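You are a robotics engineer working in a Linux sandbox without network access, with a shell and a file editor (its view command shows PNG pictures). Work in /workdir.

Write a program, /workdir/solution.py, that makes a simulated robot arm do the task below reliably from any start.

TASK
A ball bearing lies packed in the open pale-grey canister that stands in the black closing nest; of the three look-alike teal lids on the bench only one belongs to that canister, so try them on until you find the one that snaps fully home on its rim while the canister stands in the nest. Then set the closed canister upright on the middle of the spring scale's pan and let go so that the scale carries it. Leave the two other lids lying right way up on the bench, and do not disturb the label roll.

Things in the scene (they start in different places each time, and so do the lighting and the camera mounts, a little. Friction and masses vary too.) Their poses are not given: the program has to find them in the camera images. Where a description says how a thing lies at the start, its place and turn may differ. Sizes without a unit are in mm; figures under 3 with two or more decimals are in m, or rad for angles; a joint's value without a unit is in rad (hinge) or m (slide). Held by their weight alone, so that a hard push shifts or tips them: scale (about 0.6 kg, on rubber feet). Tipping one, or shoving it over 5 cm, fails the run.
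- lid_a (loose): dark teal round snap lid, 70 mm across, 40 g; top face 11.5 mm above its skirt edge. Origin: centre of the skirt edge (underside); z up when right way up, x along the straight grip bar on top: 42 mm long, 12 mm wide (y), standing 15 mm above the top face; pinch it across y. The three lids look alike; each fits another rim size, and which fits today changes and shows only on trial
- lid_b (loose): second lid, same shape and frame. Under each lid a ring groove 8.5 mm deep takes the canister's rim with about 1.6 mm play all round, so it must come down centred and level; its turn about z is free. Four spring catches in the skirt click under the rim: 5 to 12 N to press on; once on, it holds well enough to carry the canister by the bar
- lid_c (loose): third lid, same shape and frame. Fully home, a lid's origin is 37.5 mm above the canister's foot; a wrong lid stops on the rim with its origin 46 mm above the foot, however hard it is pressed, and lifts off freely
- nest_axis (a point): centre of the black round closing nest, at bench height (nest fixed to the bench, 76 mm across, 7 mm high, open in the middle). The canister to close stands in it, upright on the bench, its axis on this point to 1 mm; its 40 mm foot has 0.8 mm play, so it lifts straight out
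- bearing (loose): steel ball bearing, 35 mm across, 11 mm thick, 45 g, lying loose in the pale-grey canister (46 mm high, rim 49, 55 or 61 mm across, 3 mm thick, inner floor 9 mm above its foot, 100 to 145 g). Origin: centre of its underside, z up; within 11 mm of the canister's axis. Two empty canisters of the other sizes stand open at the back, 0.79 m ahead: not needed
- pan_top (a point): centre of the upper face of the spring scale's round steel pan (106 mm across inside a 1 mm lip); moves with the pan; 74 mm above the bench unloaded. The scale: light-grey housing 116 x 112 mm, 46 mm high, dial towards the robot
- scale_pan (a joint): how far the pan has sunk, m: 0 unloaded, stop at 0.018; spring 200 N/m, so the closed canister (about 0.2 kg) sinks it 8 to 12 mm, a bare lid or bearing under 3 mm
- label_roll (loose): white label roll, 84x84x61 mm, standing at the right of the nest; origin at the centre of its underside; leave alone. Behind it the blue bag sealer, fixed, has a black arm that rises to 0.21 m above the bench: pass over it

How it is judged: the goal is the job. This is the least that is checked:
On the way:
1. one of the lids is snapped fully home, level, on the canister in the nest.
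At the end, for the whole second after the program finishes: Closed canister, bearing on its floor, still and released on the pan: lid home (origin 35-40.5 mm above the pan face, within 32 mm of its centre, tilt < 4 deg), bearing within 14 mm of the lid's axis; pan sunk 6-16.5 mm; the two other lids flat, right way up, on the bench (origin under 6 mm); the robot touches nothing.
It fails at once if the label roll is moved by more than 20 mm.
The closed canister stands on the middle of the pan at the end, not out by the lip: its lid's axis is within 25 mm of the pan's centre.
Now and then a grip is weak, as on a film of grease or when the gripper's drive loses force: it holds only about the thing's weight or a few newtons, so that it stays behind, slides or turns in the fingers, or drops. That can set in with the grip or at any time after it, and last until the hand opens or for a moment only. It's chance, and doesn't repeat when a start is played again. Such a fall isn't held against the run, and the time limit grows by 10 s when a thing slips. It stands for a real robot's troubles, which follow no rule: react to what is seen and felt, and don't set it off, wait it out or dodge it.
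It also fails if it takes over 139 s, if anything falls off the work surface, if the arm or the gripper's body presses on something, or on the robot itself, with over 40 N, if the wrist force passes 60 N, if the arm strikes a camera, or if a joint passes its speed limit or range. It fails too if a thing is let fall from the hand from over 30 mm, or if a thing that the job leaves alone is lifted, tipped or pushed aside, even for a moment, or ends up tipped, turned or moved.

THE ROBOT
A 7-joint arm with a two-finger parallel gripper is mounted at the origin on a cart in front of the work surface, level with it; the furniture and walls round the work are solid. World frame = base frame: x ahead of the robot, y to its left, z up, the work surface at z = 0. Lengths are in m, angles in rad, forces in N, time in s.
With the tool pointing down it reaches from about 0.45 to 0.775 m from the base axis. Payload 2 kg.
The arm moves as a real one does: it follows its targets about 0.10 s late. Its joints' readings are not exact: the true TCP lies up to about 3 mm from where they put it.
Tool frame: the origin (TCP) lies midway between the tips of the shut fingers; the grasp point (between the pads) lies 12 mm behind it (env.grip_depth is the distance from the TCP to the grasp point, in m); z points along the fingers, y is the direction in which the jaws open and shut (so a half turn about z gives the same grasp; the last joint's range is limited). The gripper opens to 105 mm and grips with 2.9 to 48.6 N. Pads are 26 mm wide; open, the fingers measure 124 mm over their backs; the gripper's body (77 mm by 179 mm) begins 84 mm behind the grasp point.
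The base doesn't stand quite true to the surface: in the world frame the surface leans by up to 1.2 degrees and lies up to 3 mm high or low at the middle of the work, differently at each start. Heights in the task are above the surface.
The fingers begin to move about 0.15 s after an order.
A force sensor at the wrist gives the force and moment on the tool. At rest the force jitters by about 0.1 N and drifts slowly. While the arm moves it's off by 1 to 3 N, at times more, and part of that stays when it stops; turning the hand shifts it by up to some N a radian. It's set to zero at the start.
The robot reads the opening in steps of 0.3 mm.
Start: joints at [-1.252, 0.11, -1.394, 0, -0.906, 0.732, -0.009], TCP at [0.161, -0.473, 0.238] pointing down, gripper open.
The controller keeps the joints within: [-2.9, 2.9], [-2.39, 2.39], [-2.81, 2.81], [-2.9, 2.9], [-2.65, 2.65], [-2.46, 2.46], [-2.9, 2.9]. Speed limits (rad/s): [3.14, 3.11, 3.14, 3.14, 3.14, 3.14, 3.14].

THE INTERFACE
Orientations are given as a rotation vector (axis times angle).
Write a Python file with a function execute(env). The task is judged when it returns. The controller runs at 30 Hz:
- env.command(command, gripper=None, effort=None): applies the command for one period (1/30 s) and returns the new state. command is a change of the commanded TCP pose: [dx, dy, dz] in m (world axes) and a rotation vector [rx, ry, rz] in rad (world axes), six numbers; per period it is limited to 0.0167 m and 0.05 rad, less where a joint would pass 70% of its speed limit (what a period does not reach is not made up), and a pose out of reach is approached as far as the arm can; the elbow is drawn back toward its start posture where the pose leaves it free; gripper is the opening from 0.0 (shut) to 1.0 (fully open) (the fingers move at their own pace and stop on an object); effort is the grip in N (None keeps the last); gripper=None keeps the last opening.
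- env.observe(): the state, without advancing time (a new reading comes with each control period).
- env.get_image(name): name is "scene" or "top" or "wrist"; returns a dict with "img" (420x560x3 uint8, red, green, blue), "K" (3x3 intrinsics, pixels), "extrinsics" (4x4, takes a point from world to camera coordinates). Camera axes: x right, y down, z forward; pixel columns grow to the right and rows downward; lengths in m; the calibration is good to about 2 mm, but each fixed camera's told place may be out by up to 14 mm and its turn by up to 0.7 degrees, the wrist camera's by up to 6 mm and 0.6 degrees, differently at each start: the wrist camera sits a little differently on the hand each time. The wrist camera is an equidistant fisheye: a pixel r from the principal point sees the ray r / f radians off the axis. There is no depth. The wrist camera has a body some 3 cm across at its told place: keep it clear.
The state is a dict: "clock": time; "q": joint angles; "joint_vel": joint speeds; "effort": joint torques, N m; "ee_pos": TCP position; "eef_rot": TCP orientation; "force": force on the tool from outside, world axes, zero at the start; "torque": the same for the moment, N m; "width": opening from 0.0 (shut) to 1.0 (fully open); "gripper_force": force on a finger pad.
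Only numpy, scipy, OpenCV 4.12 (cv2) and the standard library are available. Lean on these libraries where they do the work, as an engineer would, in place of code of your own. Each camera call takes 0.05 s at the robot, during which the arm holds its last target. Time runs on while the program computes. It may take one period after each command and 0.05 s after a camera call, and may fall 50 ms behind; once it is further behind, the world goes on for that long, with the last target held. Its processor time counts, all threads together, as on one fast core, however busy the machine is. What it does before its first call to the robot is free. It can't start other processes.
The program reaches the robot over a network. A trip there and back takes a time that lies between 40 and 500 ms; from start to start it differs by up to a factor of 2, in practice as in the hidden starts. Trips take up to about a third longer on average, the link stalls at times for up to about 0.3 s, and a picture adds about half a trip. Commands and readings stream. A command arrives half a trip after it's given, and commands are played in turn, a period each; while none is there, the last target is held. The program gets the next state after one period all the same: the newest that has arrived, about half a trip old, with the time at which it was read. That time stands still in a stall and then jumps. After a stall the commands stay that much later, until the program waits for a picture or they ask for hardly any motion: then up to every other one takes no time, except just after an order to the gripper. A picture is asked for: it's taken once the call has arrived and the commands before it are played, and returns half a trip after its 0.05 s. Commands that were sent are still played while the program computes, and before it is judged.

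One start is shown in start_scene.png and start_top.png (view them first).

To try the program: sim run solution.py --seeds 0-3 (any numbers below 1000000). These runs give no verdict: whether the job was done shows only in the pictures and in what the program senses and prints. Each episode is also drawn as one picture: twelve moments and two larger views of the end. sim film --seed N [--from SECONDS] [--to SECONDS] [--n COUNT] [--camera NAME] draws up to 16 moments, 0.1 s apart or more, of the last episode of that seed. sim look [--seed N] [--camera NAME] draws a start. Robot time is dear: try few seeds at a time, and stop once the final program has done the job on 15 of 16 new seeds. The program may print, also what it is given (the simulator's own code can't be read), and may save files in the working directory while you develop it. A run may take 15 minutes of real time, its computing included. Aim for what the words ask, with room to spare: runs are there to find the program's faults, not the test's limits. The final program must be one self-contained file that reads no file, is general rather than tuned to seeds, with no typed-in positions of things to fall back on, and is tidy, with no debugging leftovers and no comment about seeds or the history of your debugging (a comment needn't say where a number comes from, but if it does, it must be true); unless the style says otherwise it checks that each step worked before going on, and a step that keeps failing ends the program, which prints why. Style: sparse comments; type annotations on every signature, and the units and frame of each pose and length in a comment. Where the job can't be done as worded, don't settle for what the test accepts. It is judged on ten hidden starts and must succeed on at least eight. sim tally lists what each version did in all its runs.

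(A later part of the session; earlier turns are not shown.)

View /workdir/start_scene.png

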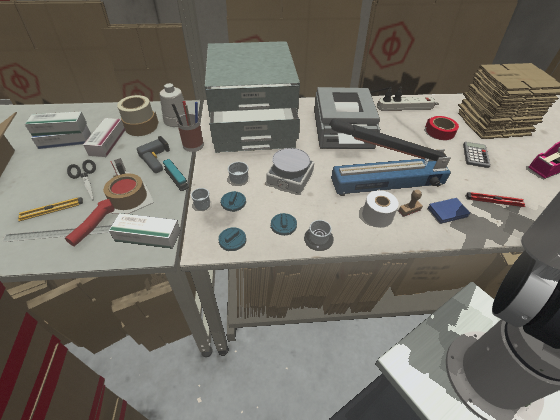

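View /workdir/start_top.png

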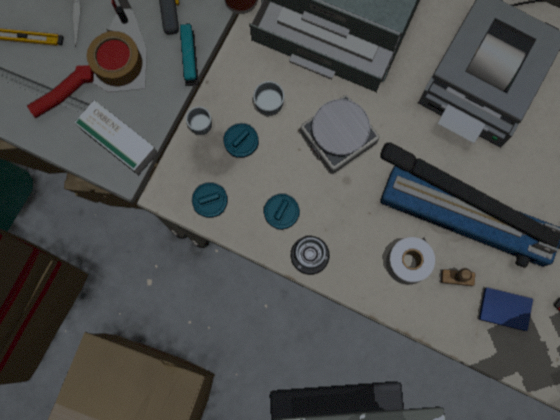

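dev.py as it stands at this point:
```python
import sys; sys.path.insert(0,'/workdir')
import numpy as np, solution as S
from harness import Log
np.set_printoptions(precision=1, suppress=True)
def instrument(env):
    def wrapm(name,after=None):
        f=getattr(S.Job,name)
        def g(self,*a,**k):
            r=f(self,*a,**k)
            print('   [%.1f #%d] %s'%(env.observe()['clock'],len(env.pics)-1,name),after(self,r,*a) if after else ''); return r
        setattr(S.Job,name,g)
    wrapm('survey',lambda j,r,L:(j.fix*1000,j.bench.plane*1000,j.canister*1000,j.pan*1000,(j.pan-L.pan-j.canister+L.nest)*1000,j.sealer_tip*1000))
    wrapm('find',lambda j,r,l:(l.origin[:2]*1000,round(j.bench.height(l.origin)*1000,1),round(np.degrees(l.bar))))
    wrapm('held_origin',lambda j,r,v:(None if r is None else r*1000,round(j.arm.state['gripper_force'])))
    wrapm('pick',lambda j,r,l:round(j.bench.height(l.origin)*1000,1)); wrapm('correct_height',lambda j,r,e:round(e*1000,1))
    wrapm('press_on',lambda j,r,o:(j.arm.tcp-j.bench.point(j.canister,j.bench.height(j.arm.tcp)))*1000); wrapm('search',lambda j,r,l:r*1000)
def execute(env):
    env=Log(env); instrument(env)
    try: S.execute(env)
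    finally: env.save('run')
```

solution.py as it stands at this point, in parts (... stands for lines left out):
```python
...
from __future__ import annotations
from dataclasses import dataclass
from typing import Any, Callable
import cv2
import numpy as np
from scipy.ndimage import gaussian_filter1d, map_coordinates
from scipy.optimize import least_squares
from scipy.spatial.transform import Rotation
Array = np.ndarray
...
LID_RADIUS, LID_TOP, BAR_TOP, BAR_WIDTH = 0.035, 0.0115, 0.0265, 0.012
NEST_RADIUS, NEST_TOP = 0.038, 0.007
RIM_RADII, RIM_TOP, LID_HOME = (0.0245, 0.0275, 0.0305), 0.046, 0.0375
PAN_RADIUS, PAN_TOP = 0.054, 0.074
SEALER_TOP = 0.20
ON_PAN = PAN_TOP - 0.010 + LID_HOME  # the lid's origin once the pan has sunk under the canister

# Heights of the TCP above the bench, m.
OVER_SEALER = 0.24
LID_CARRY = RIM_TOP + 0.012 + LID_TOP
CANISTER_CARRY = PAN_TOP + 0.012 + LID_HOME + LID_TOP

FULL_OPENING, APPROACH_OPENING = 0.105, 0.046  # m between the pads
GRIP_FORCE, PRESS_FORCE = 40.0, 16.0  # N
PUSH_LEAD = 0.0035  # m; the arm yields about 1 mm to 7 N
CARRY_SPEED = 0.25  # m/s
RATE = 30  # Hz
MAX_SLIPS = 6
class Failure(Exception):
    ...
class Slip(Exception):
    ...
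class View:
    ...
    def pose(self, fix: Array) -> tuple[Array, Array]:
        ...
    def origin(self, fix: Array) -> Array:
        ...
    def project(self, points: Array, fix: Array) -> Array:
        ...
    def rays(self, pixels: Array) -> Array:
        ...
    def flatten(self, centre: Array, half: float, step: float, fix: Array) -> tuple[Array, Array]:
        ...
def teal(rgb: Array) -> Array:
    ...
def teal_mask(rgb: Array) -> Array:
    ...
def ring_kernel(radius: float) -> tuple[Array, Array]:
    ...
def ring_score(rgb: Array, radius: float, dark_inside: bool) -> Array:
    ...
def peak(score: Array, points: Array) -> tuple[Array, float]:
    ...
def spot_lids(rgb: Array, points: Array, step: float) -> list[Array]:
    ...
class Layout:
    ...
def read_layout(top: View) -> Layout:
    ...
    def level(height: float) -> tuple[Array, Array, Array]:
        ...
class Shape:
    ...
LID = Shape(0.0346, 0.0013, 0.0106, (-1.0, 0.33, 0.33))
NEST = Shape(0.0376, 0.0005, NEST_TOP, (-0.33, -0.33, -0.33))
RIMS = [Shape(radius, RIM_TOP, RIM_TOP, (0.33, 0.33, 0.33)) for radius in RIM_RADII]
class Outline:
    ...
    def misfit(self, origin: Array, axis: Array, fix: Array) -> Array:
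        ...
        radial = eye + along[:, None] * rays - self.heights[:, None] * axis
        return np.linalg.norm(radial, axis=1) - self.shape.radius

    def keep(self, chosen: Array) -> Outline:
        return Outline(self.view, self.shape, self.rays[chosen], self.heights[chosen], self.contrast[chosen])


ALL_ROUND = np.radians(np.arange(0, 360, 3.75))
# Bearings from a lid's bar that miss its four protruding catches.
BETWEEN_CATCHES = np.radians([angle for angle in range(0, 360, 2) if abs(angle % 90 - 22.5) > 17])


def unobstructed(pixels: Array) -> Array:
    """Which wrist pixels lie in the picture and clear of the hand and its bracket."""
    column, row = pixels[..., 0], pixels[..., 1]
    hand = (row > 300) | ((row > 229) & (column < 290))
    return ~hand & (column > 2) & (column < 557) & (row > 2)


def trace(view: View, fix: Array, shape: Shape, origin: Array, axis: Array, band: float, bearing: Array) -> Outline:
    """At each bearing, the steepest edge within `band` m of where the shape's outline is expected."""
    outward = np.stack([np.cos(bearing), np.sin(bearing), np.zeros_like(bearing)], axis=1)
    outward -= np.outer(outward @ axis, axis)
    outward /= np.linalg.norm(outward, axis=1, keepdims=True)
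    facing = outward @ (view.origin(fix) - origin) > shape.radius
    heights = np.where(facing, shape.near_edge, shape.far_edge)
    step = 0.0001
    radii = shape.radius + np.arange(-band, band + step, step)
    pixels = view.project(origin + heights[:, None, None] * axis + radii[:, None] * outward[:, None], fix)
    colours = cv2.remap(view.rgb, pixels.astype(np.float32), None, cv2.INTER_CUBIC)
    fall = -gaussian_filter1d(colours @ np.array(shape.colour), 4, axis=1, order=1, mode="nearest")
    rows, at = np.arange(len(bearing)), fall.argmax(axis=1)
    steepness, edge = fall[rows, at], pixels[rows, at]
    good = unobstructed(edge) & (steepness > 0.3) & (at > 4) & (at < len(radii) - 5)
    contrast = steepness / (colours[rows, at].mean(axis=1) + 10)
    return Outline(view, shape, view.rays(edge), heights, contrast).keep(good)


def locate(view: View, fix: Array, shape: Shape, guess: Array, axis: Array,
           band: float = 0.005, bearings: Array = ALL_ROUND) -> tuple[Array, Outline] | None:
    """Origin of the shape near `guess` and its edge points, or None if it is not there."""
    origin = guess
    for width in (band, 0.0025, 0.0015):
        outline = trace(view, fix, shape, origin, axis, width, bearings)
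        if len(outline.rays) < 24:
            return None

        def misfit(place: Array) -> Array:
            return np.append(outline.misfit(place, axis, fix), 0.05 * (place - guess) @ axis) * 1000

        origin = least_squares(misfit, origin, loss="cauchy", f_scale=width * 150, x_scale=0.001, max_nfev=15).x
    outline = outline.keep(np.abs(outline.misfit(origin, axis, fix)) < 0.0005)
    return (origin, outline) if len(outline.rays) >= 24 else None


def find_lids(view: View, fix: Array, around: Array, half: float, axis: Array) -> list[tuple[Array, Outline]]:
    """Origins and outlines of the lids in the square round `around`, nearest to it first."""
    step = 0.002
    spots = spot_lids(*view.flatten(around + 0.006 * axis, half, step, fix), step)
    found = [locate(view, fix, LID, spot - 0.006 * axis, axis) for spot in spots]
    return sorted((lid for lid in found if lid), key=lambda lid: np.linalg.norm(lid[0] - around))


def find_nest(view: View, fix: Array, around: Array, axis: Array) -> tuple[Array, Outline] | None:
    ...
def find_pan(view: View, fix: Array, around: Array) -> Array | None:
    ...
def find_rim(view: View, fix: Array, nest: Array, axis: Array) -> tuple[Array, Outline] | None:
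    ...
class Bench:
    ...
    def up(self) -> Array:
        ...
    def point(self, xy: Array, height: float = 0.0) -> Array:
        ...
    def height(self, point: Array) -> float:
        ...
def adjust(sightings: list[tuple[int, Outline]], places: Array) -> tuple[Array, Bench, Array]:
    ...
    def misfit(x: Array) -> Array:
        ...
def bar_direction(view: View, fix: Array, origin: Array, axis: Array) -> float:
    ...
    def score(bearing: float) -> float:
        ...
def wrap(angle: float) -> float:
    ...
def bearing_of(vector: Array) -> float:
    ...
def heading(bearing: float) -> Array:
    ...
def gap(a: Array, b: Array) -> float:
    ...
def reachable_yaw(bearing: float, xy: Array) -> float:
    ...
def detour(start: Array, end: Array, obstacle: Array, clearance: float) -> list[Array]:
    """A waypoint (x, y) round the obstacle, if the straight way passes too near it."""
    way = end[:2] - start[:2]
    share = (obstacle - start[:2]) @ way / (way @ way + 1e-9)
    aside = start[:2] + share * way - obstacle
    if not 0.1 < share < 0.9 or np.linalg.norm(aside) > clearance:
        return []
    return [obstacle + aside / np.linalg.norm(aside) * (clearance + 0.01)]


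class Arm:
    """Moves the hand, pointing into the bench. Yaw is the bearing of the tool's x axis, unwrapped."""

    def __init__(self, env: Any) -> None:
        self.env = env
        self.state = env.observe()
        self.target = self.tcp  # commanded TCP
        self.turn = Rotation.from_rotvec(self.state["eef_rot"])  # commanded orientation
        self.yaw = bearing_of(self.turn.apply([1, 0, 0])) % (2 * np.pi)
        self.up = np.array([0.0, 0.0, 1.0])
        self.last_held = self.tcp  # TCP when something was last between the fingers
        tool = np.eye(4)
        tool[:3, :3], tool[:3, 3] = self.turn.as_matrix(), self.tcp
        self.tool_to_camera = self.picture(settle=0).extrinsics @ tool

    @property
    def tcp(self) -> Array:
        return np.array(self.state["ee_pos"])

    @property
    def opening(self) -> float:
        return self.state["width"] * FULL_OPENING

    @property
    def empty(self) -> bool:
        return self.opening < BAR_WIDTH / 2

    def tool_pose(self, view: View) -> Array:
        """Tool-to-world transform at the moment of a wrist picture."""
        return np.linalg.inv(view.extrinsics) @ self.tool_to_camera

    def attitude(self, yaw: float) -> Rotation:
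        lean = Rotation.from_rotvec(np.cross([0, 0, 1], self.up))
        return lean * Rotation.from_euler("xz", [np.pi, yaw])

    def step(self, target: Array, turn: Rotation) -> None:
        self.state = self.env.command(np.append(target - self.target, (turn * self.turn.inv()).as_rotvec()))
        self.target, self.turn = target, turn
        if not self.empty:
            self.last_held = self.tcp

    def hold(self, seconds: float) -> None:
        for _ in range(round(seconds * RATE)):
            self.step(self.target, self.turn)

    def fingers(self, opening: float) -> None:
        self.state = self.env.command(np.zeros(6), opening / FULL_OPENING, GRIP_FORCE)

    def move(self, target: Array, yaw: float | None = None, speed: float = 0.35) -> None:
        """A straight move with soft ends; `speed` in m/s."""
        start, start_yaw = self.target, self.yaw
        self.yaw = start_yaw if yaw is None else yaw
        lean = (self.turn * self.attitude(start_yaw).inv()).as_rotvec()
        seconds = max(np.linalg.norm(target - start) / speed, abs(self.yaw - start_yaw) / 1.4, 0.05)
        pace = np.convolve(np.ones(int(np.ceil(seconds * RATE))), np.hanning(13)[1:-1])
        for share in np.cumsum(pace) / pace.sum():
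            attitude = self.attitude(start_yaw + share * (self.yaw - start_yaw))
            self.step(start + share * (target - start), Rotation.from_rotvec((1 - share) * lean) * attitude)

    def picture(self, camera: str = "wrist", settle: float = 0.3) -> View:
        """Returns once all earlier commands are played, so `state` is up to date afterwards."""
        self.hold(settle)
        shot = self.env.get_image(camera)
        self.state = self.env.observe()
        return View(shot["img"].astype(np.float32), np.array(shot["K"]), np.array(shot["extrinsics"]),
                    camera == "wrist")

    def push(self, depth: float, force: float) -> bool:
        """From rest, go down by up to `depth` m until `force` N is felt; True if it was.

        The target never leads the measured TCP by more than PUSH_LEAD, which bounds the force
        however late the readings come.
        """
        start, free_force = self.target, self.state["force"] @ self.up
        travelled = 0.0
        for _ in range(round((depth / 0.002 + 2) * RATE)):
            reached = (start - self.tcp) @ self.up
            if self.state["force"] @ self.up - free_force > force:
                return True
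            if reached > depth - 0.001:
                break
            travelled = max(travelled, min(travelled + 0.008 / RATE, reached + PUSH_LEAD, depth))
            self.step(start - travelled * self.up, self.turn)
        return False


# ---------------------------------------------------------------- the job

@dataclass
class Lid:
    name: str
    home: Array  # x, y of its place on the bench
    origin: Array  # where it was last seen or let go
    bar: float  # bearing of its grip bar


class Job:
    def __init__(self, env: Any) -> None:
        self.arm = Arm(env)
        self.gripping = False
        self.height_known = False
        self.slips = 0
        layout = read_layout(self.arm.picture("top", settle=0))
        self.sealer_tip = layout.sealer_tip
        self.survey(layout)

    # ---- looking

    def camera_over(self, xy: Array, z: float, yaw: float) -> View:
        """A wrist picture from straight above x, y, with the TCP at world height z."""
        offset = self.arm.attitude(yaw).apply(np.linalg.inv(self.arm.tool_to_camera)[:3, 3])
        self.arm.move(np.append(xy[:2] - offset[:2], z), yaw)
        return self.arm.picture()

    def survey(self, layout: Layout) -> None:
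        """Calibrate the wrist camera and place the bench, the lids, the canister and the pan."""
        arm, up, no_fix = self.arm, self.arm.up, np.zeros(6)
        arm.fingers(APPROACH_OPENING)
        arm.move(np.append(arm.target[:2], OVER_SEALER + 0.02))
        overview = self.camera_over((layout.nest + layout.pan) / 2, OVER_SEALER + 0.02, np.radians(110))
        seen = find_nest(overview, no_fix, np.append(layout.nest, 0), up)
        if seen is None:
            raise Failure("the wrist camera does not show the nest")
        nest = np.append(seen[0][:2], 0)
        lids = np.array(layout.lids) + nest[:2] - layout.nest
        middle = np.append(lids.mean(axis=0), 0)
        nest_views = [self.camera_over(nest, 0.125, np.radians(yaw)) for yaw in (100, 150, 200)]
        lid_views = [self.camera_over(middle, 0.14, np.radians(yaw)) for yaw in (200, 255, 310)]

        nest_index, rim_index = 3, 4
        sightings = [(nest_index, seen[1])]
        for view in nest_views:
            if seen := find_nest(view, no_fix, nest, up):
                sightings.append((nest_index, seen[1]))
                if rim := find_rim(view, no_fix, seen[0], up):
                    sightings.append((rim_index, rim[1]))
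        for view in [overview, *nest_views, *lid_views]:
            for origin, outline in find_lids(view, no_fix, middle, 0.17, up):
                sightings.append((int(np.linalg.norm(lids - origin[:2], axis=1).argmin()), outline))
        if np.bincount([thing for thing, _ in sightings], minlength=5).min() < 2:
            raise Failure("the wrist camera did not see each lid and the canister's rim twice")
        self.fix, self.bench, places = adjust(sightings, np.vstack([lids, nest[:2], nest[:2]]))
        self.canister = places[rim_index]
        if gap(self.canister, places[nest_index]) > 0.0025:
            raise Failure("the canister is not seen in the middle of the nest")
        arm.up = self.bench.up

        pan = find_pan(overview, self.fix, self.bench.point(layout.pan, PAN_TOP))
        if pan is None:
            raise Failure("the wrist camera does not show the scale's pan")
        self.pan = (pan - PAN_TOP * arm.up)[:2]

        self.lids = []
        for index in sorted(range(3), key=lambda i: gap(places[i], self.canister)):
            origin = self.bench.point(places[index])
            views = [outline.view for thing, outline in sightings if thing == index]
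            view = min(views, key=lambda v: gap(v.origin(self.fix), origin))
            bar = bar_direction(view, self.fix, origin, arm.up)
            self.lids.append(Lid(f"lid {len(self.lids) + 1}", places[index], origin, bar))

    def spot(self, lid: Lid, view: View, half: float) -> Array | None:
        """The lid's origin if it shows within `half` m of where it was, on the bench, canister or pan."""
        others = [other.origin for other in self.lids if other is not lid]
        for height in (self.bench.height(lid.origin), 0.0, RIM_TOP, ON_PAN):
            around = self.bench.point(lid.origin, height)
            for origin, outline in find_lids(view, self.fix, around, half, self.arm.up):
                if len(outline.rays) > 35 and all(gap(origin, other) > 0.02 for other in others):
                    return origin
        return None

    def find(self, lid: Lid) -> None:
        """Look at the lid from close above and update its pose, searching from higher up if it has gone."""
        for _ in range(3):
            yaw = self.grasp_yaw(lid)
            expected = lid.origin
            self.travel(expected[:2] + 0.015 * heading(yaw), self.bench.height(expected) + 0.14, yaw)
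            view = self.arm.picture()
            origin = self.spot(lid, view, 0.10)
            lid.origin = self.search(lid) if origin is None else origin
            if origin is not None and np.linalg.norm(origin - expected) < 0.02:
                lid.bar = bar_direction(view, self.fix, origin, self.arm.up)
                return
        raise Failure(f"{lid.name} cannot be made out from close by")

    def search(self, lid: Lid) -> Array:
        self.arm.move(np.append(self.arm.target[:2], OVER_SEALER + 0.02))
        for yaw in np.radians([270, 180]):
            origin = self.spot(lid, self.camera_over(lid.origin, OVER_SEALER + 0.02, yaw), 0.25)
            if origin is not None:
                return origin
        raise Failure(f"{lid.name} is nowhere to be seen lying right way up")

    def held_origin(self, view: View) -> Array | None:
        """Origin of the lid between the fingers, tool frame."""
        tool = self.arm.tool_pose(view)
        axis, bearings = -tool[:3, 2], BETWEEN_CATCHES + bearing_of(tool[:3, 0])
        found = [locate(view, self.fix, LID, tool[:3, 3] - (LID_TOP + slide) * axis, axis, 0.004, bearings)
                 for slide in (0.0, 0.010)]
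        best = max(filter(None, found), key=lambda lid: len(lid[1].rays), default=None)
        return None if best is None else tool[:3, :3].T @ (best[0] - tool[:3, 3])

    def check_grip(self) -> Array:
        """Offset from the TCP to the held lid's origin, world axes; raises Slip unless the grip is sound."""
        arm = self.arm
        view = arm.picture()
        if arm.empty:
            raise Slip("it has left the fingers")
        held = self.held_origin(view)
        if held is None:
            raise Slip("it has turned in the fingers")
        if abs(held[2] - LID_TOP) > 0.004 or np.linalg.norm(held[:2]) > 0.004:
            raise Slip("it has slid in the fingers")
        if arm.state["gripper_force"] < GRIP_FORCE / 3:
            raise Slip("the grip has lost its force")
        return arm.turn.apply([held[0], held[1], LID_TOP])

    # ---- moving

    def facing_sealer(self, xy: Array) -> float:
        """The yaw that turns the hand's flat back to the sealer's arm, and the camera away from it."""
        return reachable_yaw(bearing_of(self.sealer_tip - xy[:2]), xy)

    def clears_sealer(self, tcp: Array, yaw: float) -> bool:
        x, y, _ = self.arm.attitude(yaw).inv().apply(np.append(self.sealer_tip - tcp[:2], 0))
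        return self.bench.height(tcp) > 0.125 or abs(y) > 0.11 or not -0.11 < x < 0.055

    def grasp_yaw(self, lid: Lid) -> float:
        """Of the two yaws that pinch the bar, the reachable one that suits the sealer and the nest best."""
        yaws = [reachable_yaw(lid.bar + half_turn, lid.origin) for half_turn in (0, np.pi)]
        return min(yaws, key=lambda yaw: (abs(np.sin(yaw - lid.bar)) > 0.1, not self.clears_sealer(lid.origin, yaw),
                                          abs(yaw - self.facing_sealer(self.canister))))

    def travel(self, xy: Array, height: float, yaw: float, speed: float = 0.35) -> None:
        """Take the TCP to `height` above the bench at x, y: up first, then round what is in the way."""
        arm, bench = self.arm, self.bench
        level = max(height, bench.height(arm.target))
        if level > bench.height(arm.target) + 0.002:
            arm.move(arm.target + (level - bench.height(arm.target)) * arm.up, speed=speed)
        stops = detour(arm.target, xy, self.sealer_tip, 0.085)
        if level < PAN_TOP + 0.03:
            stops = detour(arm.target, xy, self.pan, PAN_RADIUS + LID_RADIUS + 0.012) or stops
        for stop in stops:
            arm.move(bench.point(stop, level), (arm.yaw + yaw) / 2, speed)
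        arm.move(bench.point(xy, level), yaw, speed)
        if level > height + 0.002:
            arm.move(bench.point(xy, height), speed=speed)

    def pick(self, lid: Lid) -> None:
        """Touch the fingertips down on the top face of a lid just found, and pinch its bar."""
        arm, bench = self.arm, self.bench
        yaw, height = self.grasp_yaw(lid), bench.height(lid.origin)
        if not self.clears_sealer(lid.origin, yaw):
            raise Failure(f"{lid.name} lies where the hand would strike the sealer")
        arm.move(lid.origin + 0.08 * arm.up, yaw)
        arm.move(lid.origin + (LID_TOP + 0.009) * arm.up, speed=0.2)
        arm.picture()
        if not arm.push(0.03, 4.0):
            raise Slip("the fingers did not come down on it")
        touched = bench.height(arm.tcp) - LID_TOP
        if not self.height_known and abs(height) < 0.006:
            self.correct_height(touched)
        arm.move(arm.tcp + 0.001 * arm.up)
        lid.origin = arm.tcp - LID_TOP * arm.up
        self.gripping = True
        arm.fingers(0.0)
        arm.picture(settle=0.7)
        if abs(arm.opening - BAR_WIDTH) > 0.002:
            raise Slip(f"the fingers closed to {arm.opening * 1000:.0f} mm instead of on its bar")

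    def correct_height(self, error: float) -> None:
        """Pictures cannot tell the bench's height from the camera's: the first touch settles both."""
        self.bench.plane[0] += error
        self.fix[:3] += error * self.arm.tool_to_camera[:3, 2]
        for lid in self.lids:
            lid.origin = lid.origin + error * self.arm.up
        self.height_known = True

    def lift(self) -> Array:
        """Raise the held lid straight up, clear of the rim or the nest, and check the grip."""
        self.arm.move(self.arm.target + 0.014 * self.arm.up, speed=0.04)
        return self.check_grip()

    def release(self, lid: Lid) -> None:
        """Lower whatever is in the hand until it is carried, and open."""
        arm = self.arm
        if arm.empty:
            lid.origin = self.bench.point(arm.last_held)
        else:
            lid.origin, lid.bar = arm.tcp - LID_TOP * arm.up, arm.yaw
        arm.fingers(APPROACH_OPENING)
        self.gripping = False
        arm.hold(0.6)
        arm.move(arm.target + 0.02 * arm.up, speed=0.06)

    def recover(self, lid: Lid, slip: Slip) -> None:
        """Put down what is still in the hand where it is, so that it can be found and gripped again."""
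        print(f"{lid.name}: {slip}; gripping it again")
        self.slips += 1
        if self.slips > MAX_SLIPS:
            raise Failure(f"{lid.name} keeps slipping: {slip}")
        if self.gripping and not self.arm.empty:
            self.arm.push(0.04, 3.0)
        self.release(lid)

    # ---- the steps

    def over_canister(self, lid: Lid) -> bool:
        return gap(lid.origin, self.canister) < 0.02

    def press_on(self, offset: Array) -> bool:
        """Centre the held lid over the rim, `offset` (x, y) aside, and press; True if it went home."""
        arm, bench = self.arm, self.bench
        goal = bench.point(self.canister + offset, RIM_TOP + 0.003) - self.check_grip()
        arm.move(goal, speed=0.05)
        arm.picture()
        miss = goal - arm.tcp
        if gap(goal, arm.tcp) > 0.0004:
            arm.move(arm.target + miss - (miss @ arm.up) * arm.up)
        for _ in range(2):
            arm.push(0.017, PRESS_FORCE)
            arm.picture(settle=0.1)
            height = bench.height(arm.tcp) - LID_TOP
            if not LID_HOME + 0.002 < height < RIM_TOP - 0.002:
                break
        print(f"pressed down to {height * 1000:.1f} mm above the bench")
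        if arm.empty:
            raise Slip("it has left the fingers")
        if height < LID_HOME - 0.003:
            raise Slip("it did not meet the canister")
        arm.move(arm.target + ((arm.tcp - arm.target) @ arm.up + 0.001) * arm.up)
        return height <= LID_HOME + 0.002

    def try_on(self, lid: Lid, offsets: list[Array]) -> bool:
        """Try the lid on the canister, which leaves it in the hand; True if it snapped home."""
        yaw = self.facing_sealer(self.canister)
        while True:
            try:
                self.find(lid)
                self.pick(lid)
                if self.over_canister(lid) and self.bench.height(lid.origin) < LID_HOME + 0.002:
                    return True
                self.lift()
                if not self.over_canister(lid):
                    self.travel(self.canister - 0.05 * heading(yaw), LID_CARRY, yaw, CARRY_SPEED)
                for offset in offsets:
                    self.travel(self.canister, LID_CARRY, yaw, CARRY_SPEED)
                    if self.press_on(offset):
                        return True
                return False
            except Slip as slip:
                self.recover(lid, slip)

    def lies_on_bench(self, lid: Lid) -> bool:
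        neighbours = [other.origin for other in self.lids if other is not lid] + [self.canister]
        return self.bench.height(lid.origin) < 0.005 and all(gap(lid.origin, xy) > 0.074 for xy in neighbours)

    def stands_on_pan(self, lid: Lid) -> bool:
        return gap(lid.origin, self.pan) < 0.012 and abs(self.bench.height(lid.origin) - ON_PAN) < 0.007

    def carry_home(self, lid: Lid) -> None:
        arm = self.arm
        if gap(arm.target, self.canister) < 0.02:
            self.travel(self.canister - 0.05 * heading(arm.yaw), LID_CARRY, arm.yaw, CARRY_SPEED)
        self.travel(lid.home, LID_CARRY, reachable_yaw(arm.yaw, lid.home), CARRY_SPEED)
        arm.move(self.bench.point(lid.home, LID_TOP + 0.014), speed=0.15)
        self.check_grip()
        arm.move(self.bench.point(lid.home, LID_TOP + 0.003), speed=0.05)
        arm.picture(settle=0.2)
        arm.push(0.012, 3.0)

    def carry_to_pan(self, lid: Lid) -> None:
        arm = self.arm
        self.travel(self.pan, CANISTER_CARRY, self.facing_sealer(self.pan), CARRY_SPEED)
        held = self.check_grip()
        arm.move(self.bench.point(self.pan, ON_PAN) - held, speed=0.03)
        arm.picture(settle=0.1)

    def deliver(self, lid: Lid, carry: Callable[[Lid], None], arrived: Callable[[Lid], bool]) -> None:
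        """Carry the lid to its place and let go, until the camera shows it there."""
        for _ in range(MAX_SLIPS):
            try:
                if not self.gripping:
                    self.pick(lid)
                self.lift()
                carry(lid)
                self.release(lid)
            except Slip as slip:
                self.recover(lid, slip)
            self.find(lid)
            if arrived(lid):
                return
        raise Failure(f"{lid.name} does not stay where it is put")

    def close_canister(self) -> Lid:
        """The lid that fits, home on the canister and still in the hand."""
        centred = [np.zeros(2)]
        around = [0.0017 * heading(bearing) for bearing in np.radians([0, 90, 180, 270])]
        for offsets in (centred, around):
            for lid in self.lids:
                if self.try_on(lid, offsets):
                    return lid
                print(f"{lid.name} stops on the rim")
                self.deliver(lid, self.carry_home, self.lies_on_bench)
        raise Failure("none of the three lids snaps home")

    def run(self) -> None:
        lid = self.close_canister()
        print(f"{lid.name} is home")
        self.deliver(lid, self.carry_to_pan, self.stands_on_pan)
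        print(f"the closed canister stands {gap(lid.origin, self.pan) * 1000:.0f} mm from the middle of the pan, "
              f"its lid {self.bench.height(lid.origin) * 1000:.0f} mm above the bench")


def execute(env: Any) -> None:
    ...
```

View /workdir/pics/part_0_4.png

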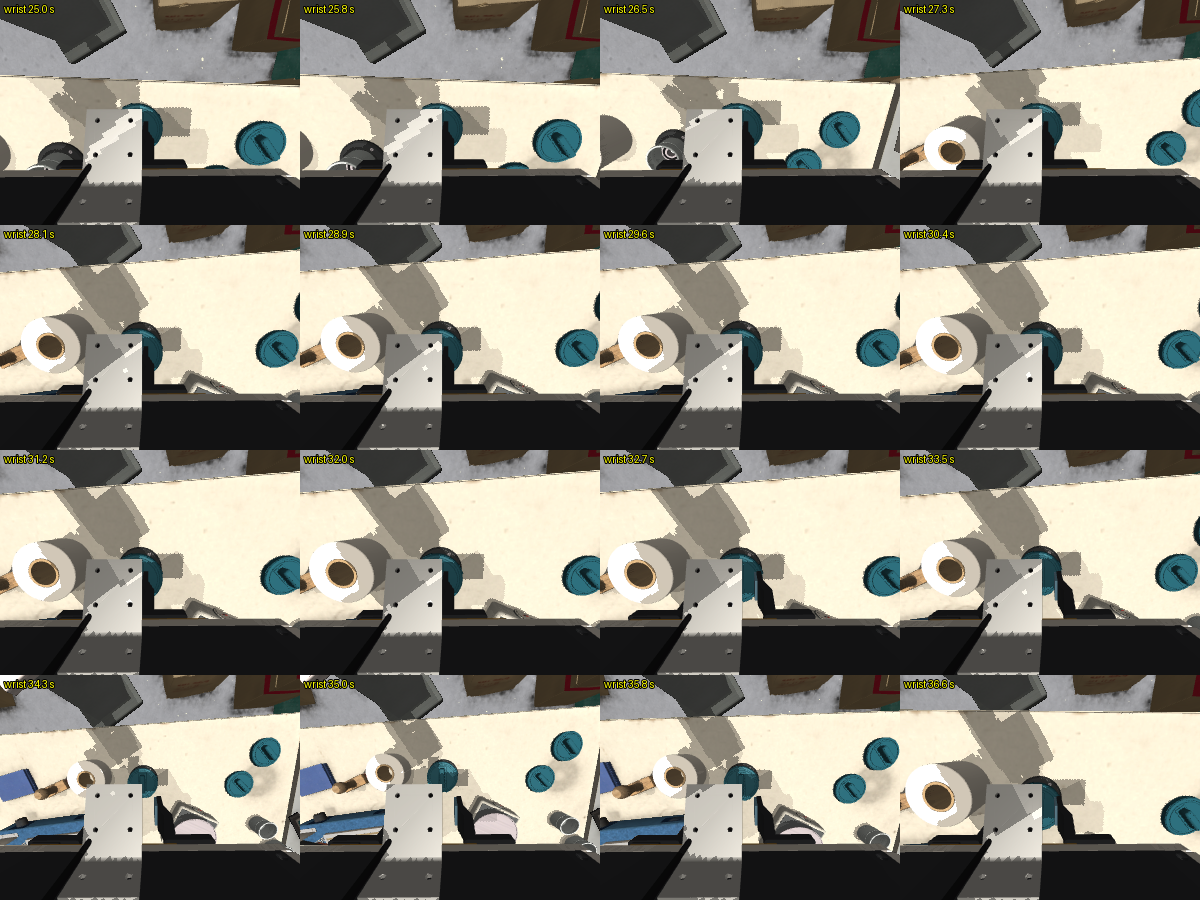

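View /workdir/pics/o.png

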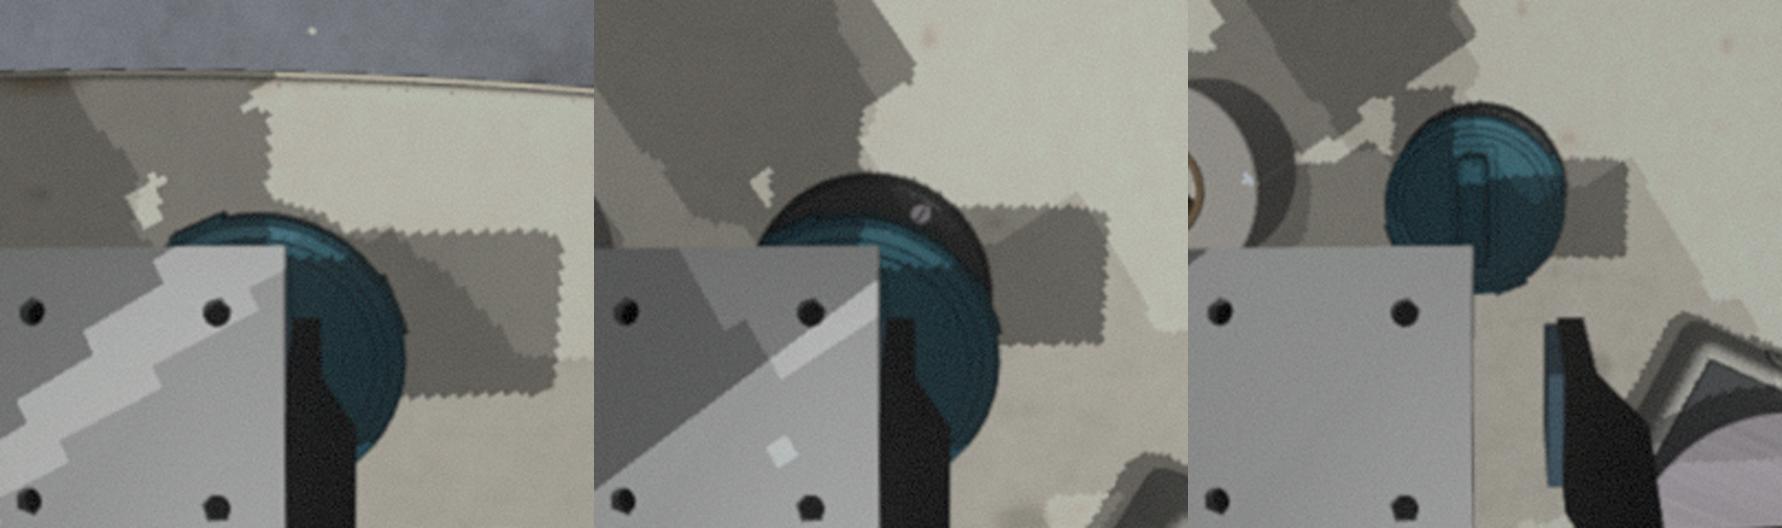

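```bash
cd /workdir; python3 - <<'E'
s=open('solution.py').read()
def rep(a,b):
    global s
    assert s.count(a)==1,(s.count(a),a)
    s=s.replace(a,b)
def between(a,b,new):
    global s
    i=s.index(a); j=s.index(b,i); s=s[:i]+new+s[j:]
between("def unobstructed","def trace",'''BRACKET_CORNER = np.array([-0.003, 0.0006, 0.070])  # told wrist camera frame; hides all below and left of it


def unobstructed(view: View, fix: Array, pixels: Array) -> Array:
    """Which wrist pixels lie in the picture and clear of the hand and its bracket."""
    column, row = pixels[..., 0], pixels[..., 1]
    turn, shift = view.extrinsics[:3, :3], view.extrinsics[:3, 3]
    right, top = view.project(turn.T @ (BRACKET_CORNER - shift), fix)
    margin = 6 if fix.any() else 35
    hand = (row > 305) | ((row > top - margin) & (column < right + margin))
    return ~hand & (column > 2) & (column < 557) & (row > 2)


''')
rep("    good = unobstructed(edge) & (steepness > 0.3) & (at > 4) & (at < len(radii) - 5)\n",
"""    good = unobstructed(view, fix, edge) & (steepness > 0.3) & (at > 4) & (at < len(radii) - 5)
    if shape is LID:
        good &= teal(colours[:, :20].mean(axis=1)) > 6
        good &= teal(colours[rows, np.maximum(at - 15, 0)]) > 4
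""")
between("def locate","def find_lids",'''def locate(view: View, fix: Array, shape: Shape, guess: Array, axis: Array, band: float = 0.005,
           bearings: Array = ALL_ROUND, trust: Array | None = None) -> tuple[Array, Outline] | None:
    """Origin of the shape near `guess` and its edge points, or None if it is not there.

    Each row of `trust` is a direction, scaled by how firmly the guess holds along it.
    """
    trust = 0.05 * axis[None] if trust is None else trust
    origin = guess
    for width in (band, 0.0025, 0.0015):
        outline = trace(view, fix, shape, origin, axis, width, bearings)
        if len(outline.rays) < MIN_EDGE_POINTS:
            return None

        def misfit(place: Array) -> Array:
            return np.append(outline.misfit(place, axis, fix), trust @ (place - guess)) * 1000

        origin = least_squares(misfit, origin, loss="cauchy", f_scale=width * 150, x_scale=0.001, max_nfev=15).x
    outline = outline.keep(np.abs(outline.misfit(origin, axis, fix)) < 0.0005)
    return (origin, outline) if len(outline.rays) >= MIN_EDGE_POINTS else None


''')
rep("ALL_ROUND = np","MIN_EDGE_POINTS = 20\nALL_ROUND = np")
rep("range(0, 360, 2) if","np.arange(0, 360, 1.5) if")
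rep("    bar: float  # bearing of its grip bar\n","    bar: float  # bearing of its grip bar\n    closed: bool = False  # home on the canister\n    slipped: bool = False\n")
rep("        self.gripping = False\n        self.height_known","        self.grip: Array | None = None  # origin of the held lid, tool frame\n        self.height_known")
rep('''            self.travel(expected[:2] + 0.015 * heading(yaw), self.bench.height(expected) + 0.14, yaw)
''','''            xy, height = expected[:2] + 0.05 * heading(yaw), self.bench.height(expected) + 0.11
            near_sealer = min(gap(xy, self.sealer_tip), gap(expected, self.sealer_tip)) < 0.16
            self.travel(xy, OVER_SEALER if near_sealer else height, yaw)
''')
between("    def held_origin","    # ---- moving",'''    def held_origin(self, view: View) -> Array | None:
        """Origin of the lid between the fingers, tool frame; the pads centre it along y."""
        tool = self.arm.tool_pose(view)
        axes, tcp = tool[:3, :3], tool[:3, 3]
        found = locate(view, self.fix, LID, tcp + axes @ self.grip, -axes[:, 2], 0.004,
                       BETWEEN_CATCHES + bearing_of(axes[:, 0]), (axes * [0.05, 2.0, 0.05]).T)
        return None if found is None else axes.T @ (found[0] - tcp)

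    def check_grip(self) -> None:
        """Raises Slip unless the lid is seen and felt to sit in the fingers as it was gripped."""
        arm = self.arm
        view = arm.picture(settle=0.2)
        if arm.empty:
            raise Slip("it has left the fingers")
        held = self.held_origin(view)
        if held is None or np.linalg.norm(held - self.grip) > 0.004:
            raise Slip("it has slid or turned in the fingers")
        if arm.state["gripper_force"] < GRIP_FORCE / 3:
            raise Slip("the grip has lost its force")
        self.grip[0] = held[0]

    def tcp_for(self, xy: Array, height: float) -> Array:
        """The TCP that puts the held lid's origin `height` above the bench at x, y."""
        return self.bench.point(xy, height) - self.arm.turn.apply(self.grip)

''')
between("    def pick(","    def correct_height",'''    def feel_height(self, lid: Lid) -> None:
        """Touch the fingertips down on the lid's top face, starting safely above it."""
        arm, bench = self.arm, self.bench
        supports = [(True, 0.0), (lid.closed, LID_HOME), (gap(lid.origin, self.canister) < 0.06, RIM_TOP),
                    (gap(lid.origin, self.pan) < 0.08, ON_PAN if lid.closed else PAN_TOP)]
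        seen = bench.height(lid.origin)
        highest = max(seen, *(height for applies, height in supports if applies))
        arm.move(lid.origin + (highest - seen + LID_TOP + (0.010 if lid.slipped else 0.007)) * arm.up, speed=0.2)
        arm.picture()
        if not arm.push(highest - seen + 0.03, 4.0):
            raise Slip("the fingers did not come down on it")
        touched = bench.height(arm.tcp) - LID_TOP
        lid.origin = lid.origin + (touched - seen) * arm.up
        if not self.height_known and abs(touched) < 0.007:
            self.correct_height(touched)
        arm.move(lid.origin + (LID_TOP + 0.005) * arm.up)

    def pick(self, lid: Lid) -> None:
        """Pinch the bar of a lid just found, the fingertips close above its top face."""
        arm, bench = self.arm, self.bench
        yaw = self.grasp_yaw(lid)
        if not self.clears_sealer(lid.origin, yaw):
            raise Failure(f"{lid.name} lies where the hand would strike the sealer")
        if bench.height(arm.target) > OVER_SEALER - 0.01:
            arm.move(bench.point(lid.origin, bench.height(arm.target)), yaw)
        arm.move(lid.origin + 0.08 * arm.up, yaw)
        if self.height_known and not lid.slipped and abs(bench.height(lid.origin)) < 0.003:
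            lid.origin = bench.point(lid.origin)
            arm.move(lid.origin + (LID_TOP + 0.008) * arm.up, speed=0.25)
        else:
            self.feel_height(lid)
        arm.move(lid.origin + (LID_TOP + 0.001) * arm.up, speed=0.04)
        arm.hold(0.15)
        arm.fingers(0.0)
        arm.picture(settle=0.55)
        self.grip = arm.turn.inv().apply(lid.origin - arm.tcp) * [1, 0, 1]
        if abs(arm.opening - BAR_WIDTH) > 0.002:
            raise Slip(f"the fingers closed to {arm.opening * 1000:.0f} mm instead of on its bar")

''')
rep('''        for lid in self.lids:
            lid.origin = lid.origin + error * self.arm.up
''','')
between("    def lift(","    # ---- the steps",'''    def lift(self) -> None:
        """Raise the held lid straight up, clear of the rim or the nest, and check the grip."""
        self.arm.move(self.arm.target + 0.014 * self.arm.up, speed=0.04)
        self.check_grip()

    def unload(self, rise: float) -> None:
        """After a push, bring the target back to `rise` m above the measured TCP."""
        arm = self.arm
        arm.move(arm.target + ((arm.tcp - arm.target) @ arm.up + rise) * arm.up)

    def release(self, lid: Lid) -> None:
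        arm = self.arm
        if arm.empty:
            lid.origin = self.bench.point(arm.last_held)
        elif self.grip is not None:
            lid.origin, lid.bar = arm.target + arm.turn.apply(self.grip), arm.yaw
        self.grip = None
        arm.hold(0.15)
        arm.fingers(APPROACH_OPENING)
        arm.hold(0.45)

    def recover(self, lid: Lid, slip: Slip) -> None:
        """Put down what is still in the hand where it is, so that it can be found and gripped again."""
        print(f"{lid.name}: {slip}")
        lid.slipped = True
        self.slips += 1
        if self.grip is not None and not self.arm.empty:
            self.arm.push(0.04, 3.0)
            self.unload(0.003)
        self.release(lid)
        if self.slips > MAX_SLIPS:
            raise Failure(f"the grip has failed {self.slips} times")

''')
between("    def press_on","    def try_on",'''    def press_on(self, offset: Array) -> bool:
        """Centre the held lid over the rim, `offset` (x, y) aside, and press; True if it went home."""
        arm, bench = self.arm, self.bench
        self.check_grip()
        goal = self.tcp_for(self.canister + offset, RIM_TOP + 0.003)
        arm.move(goal, speed=0.05)
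        arm.picture()
        miss = goal - arm.tcp
        if gap(goal, arm.tcp) > 0.0005:
            arm.move(arm.target + miss - (miss @ arm.up) * arm.up)
        arm.push(0.017, PRESS_FORCE)
        height = bench.height(arm.tcp) - self.grip[2]
        if LID_HOME + 0.002 < height < RIM_TOP - 0.003:
            arm.move(arm.target - 0.001 * arm.up)
            arm.picture()
            arm.push(0.005, 3.0)
            height = bench.height(arm.tcp) - self.grip[2]
        print(f"pressed down to {height * 1000:.1f} mm above the bench")
        self.unload(0.001)
        if arm.empty:
            raise Slip("it has left the fingers")
        if height < LID_HOME - 0.005:
            raise Slip("it did not meet the canister")
        return height <= LID_HOME + 0.002

''')
between("    def carry_home","    def close_canister",'''    def carry_home(self, lid: Lid) -> None:
        arm = self.arm
        if gap(arm.target, self.canister) < 0.02:
            self.travel(self.canister - 0.05 * heading(arm.yaw), LID_CARRY, arm.yaw, CARRY_SPEED)
        self.travel(lid.home, LID_CARRY, reachable_yaw(arm.yaw, lid.home), CARRY_SPEED)
        arm.move(self.tcp_for(lid.home, 0.014), speed=0.2)
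        self.check_grip()
        arm.move(self.tcp_for(lid.home, 0.0005), speed=0.04)

    def carry_to_pan(self, lid: Lid) -> None:
        self.travel(self.pan, CANISTER_CARRY, self.facing_sealer(self.pan), CARRY_SPEED)
        self.check_grip()
        self.arm.move(self.tcp_for(self.pan, ON_PAN), speed=0.04)

    def deliver(self, lid: Lid, carry: Callable[[Lid], None], arrived: Callable[[Lid], bool]) -> None:
        """Carry the lid to its place and let go, until the camera shows it there."""
        for _ in range(MAX_SLIPS):
            try:
                if self.grip is None:
                    self.pick(lid)
                self.lift()
                carry(lid)
                self.release(lid)
            except Slip as slip:
                self.recover(lid, slip)
            self.find(lid)
            if arrived(lid):
                return
        raise Failure(f"{lid.name} does not stay where it is put")

''')
rep('''        print(f"{lid.name} is home")''','''        lid.closed = True
        print(f"{lid.name} is home")''')
rep("LID_CARRY = RIM_TOP + 0.012 + LID_TOP","LID_CARRY = RIM_TOP + 0.013 + LID_TOP")
rep("CANISTER_CARRY = PAN_TOP + 0.012 +","CANISTER_CARRY = PAN_TOP + 0.013 +")
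open('solution.py','w').write(s)
s=open('dev.py').read()
rep("round(j.bench.height(l.origin)*1000,1)); wrapm('correct","(round(j.bench.height(l.origin)*1000,1),j.grip*1000)); wrapm('correct")
open('dev.py','w').write(s)
E
sim run dev.py --seeds 3-5
```

```text
seed 3: ran (96.92 s, 0.69 s of it while the program computed)
  peaks (forces smoothed over 0.04 s; joint_speed as a share of its limit): {'wrist_N': 24.95, 'joint_speed': 0.57}
  printed:
       [17.6 #8] survey (array([ -0.3,  -0.5,   0.3,  -3.2,  -2.4, -12.4]), array([-0.7, 15.6,  5.8]), array([502. ,  14.3]), array([667., -14.]), array([-3. ,  1.7]), array([592.2, -83. ]))
       [21.1 #9] find (array([558.4, 181.9]), 0.2, 6)
       [26.2 #10] correct_height -3.2
       [28.4 #11] pick (-0.0, array([ 0.1,  0. , 13.3]))
       [30.1 #12] held_origin (array([-1. ,  0. , 12.5]), 40)
       [34.1 #13] held_origin (array([-1.3,  0. , 12.6]), 40)
    pressed down to 45.1 mm above the bench
       [37.8 #14] press_on [ 1.1 -1.2  0. ]
    lid 1 stops on the rim
       [39.5 #15] held_origin (array([-1.2,  0.1, 12.5]), 40)
       [43.0 #16] held_origin (array([-1.2,  0.1, 12. ]), 40)
       [46.5 #17] find (array([558.7, 181.6]), 0.2, 132)
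       [48.6 #18] find (array([666.7, 222.7]), 1.0, 120)
       [51.7 #19] pick (0.0, array([-0.6,  0. , 13.2]))
       [53.3 #20] held_origin (array([ 0.7,  0. , 12.8]), 40)
       [56.8 #21] held_origin (array([ 0.7,  0. , 13. ]), 40)
    pressed down to 45.2 mm above the bench
       [60.5 #22] press_on [1.2 0.2 0. ]
    lid 2 stops on the rim
       [62.2 #23] held_origin (array([ 0.7,  0. , 13.1]), 40)
       [66.0 #24] held_origin (array([ 0.5,  0.1, 12.1]), 40)
       [69.5 #25] find (array([666.9, 222.5]), 0.8, 130)
       [72.5 #26] find (array([587.8, 324.3]), 0.4, 33)
       [75.6 #27] pick (0.0, array([ 0.3,  0. , 13.2]))
       [77.2 #28] held_origin (array([ 0.3,  0.1, 12.6]), 40)
       [80.9 #29] held_origin (array([ 0.3,  0.1, 13.1]), 40)
    pressed down to 37.2 mm above the bench
       [86.5 #30] press_on [0.  0.1 0. ]
    lid 3 is home
       [88.2 #31] held_origin (array([-0.2,  0.2, 12. ]), 40)
       [91.6 #32] held_origin (array([ 0.2,  0.1, 12.7]), 40)
       [95.3 #33] find (array([666.1, -15.5]), 102.5, 44)
    the closed canister stands 2 mm from the middle of the pan, its lid 102 mm above the bench
    saved d/run_1799216856714.pkl
seed 4: ran (100.77 s, 0.63 s of it while the program computed)
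  peaks (forces smoothed over 0.04 s; joint_speed as a share of its limit): {'wrist_N': 25.25, 'joint_speed': 0.51}
  printed:
       [16.2 #8] survey (array([ -0.9,  -2.1,   1.6,  -3.7,   0.8, -18.1]), array([ -1.4, -11.2,  -1.8]), array([493.6, -11.3]), array([670.,  13.]), array([-1.6,  0.3]), array([581. , -67.9]))
       [18.2 #9] find (array([495. , 128.2]), 0.6, 156)
       [21.8 #10] correct_height 2.4
       [23.9 #11] pick (0.0, array([ 0. , -0. , 13.7]))
       [25.4 #12] held_origin (array([ 0.6,  0.1, 14.1]), 40)
       [28.1 #13] held_origin (array([ 2.7, -0.1, 18.1]), 40)
    lid 1: it has slid or turned in the fingers
       [34.5 #14] find (array([494.4, -10.4]), 51.2, 147)
       [43.4 #16] pick (42.9, array([-0.7,  0. , 14.4]))
       [44.9 #17] held_origin (array([-0.7,  0.5, 19.2]), 40)
    lid 1: it has slid or turned in the fingers
       [51.3 #18] find (array([494.4,  -9.6]), 44.3, 146)
       [59.9 #20] pick (37.6, array([ 0.1, -0. , 13.1]))
    lid 1 is home
       [61.3 #21] held_origin (array([ 3.2, -0. , 17.8]), 40)
    lid 1: it has slid or turned in the fingers
       [67.9 #22] find (array([494.7,  -9.5]), 43.3, 144)
       [76.6 #24] pick (37.6, array([ 0.2, -0. , 13. ]))
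    lid 1: it has left the fingers
       [82.2 #27] find (array([494.7,  -9.7]), 41.8, 142)
       [90.8 #29] pick (37.6, array([ 0.1, -0. , 13.1]))
       [92.3 #30] held_origin (array([ 1.5,  0.1, 14.8]), 40)
       [95.6 #31] held_origin (array([ 0.4,  0.3, 12.3]), 40)
       [99.2 #32] find (array([671.5,  12.8]), 102.8, 40)
    the closed canister stands 1 mm from the middle of the pan, its lid 103 mm above the bench
    saved d/run_1799216940897.pkl
seed 5: ran (82.31 s, 0.68 s of it while the program computed)
  peaks (forces smoothed over 0.04 s; joint_speed as a share of its limit): {'wrist_N': 21.48, 'joint_speed': 0.52}
  printed:
       [15.5 #8] survey (array([ 0.6, -4.6,  1.5, -0.3,  1.8, -6.8]), array([-1.9, -4.2, 13.2]), array([528.9,  -6.4]), array([692.,  56.]), array([-4.9,  2.4]), array([587.4, -75.3]))
       [17.5 #9] find (array([525.3, 169.1]), -0.1, 92)
       [21.3 #10] correct_height -0.6
       [23.3 #11] pick (-0.0, array([ 0.3, -0. , 13.4]))
       [24.7 #12] held_origin (array([ 0.2,  0.1, 13.7]), 40)
       [27.4 #13] held_origin (array([ 0.2,  0. , 13.8]), 40)
    pressed down to 45.0 mm above the bench
       [30.4 #14] press_on [ 0.1 -0.3 -0. ]
    lid 1 stops on the rim
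       [31.8 #15] held_origin (array([ 0.1,  0.1, 13.6]), 40)
       [34.9 #16] held_origin (array([ 0.2,  0.1, 13.3]), 40)
       [38.1 #17] find (array([525.5, 169.4]), -0.1, 130)
       [39.8 #18] find (array([643. , 202.2]), 0.6, 90)
       [42.6 #19] pick (0.0, array([-0.7,  0. , 13.2]))
       [44.0 #20] held_origin (array([-0.1,  0.1, 13.4]), 40)
       [47.0 #21] held_origin (array([-0.2,  0. , 13.3]), 40)
    pressed down to 44.8 mm above the bench
       [50.5 #22] press_on [0.3 0.4 0. ]
    lid 2 stops on the rim
       [51.8 #23] held_origin (array([-0.1,  0. , 13.4]), 40)
       [55.4 #24] held_origin (array([-0.1,  0.1, 13.3]), 40)
       [58.6 #25] find (array([643. , 202.3]), 0.2, 130)
       [60.5 #26] find (array([612. , 309.7]), 0.6, 69)
       [63.3 #27] pick (0.0, array([-0.3,  0. , 13.2]))
       [64.7 #28] held_origin (array([ 0.1,  0.2, 12.6]), 40)
       [68.0 #29] held_origin (array([-0.1,  0.2, 12.3]), 40)
    pressed down to 36.0 mm above the bench
       [72.8 #30] press_on [-0.1  0.3  0. ]
    lid 3 is home
       [74.2 #31] held_origin (array([-0. ,  0.1, 12.8]), 40)
       [77.3 #32] held_origin (array([ 0.1,  0.2, 12.7]), 40)
       [80.8 #33] find (array([693. ,  54.7]), 102.4, 50)
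    the closed canister stands 2 mm from the middle of the pan, its lid 102 mm above the bench
    saved d/run_1799216842195.pkl
seed 3 drawn, picture: /workdir/pics/film_18_3.png
seed 4 drawn, picture: /workdir/pics/film_18_4.png
seed 5 drawn, picture: /workdir/pics/film_18_5.png
3 run
```

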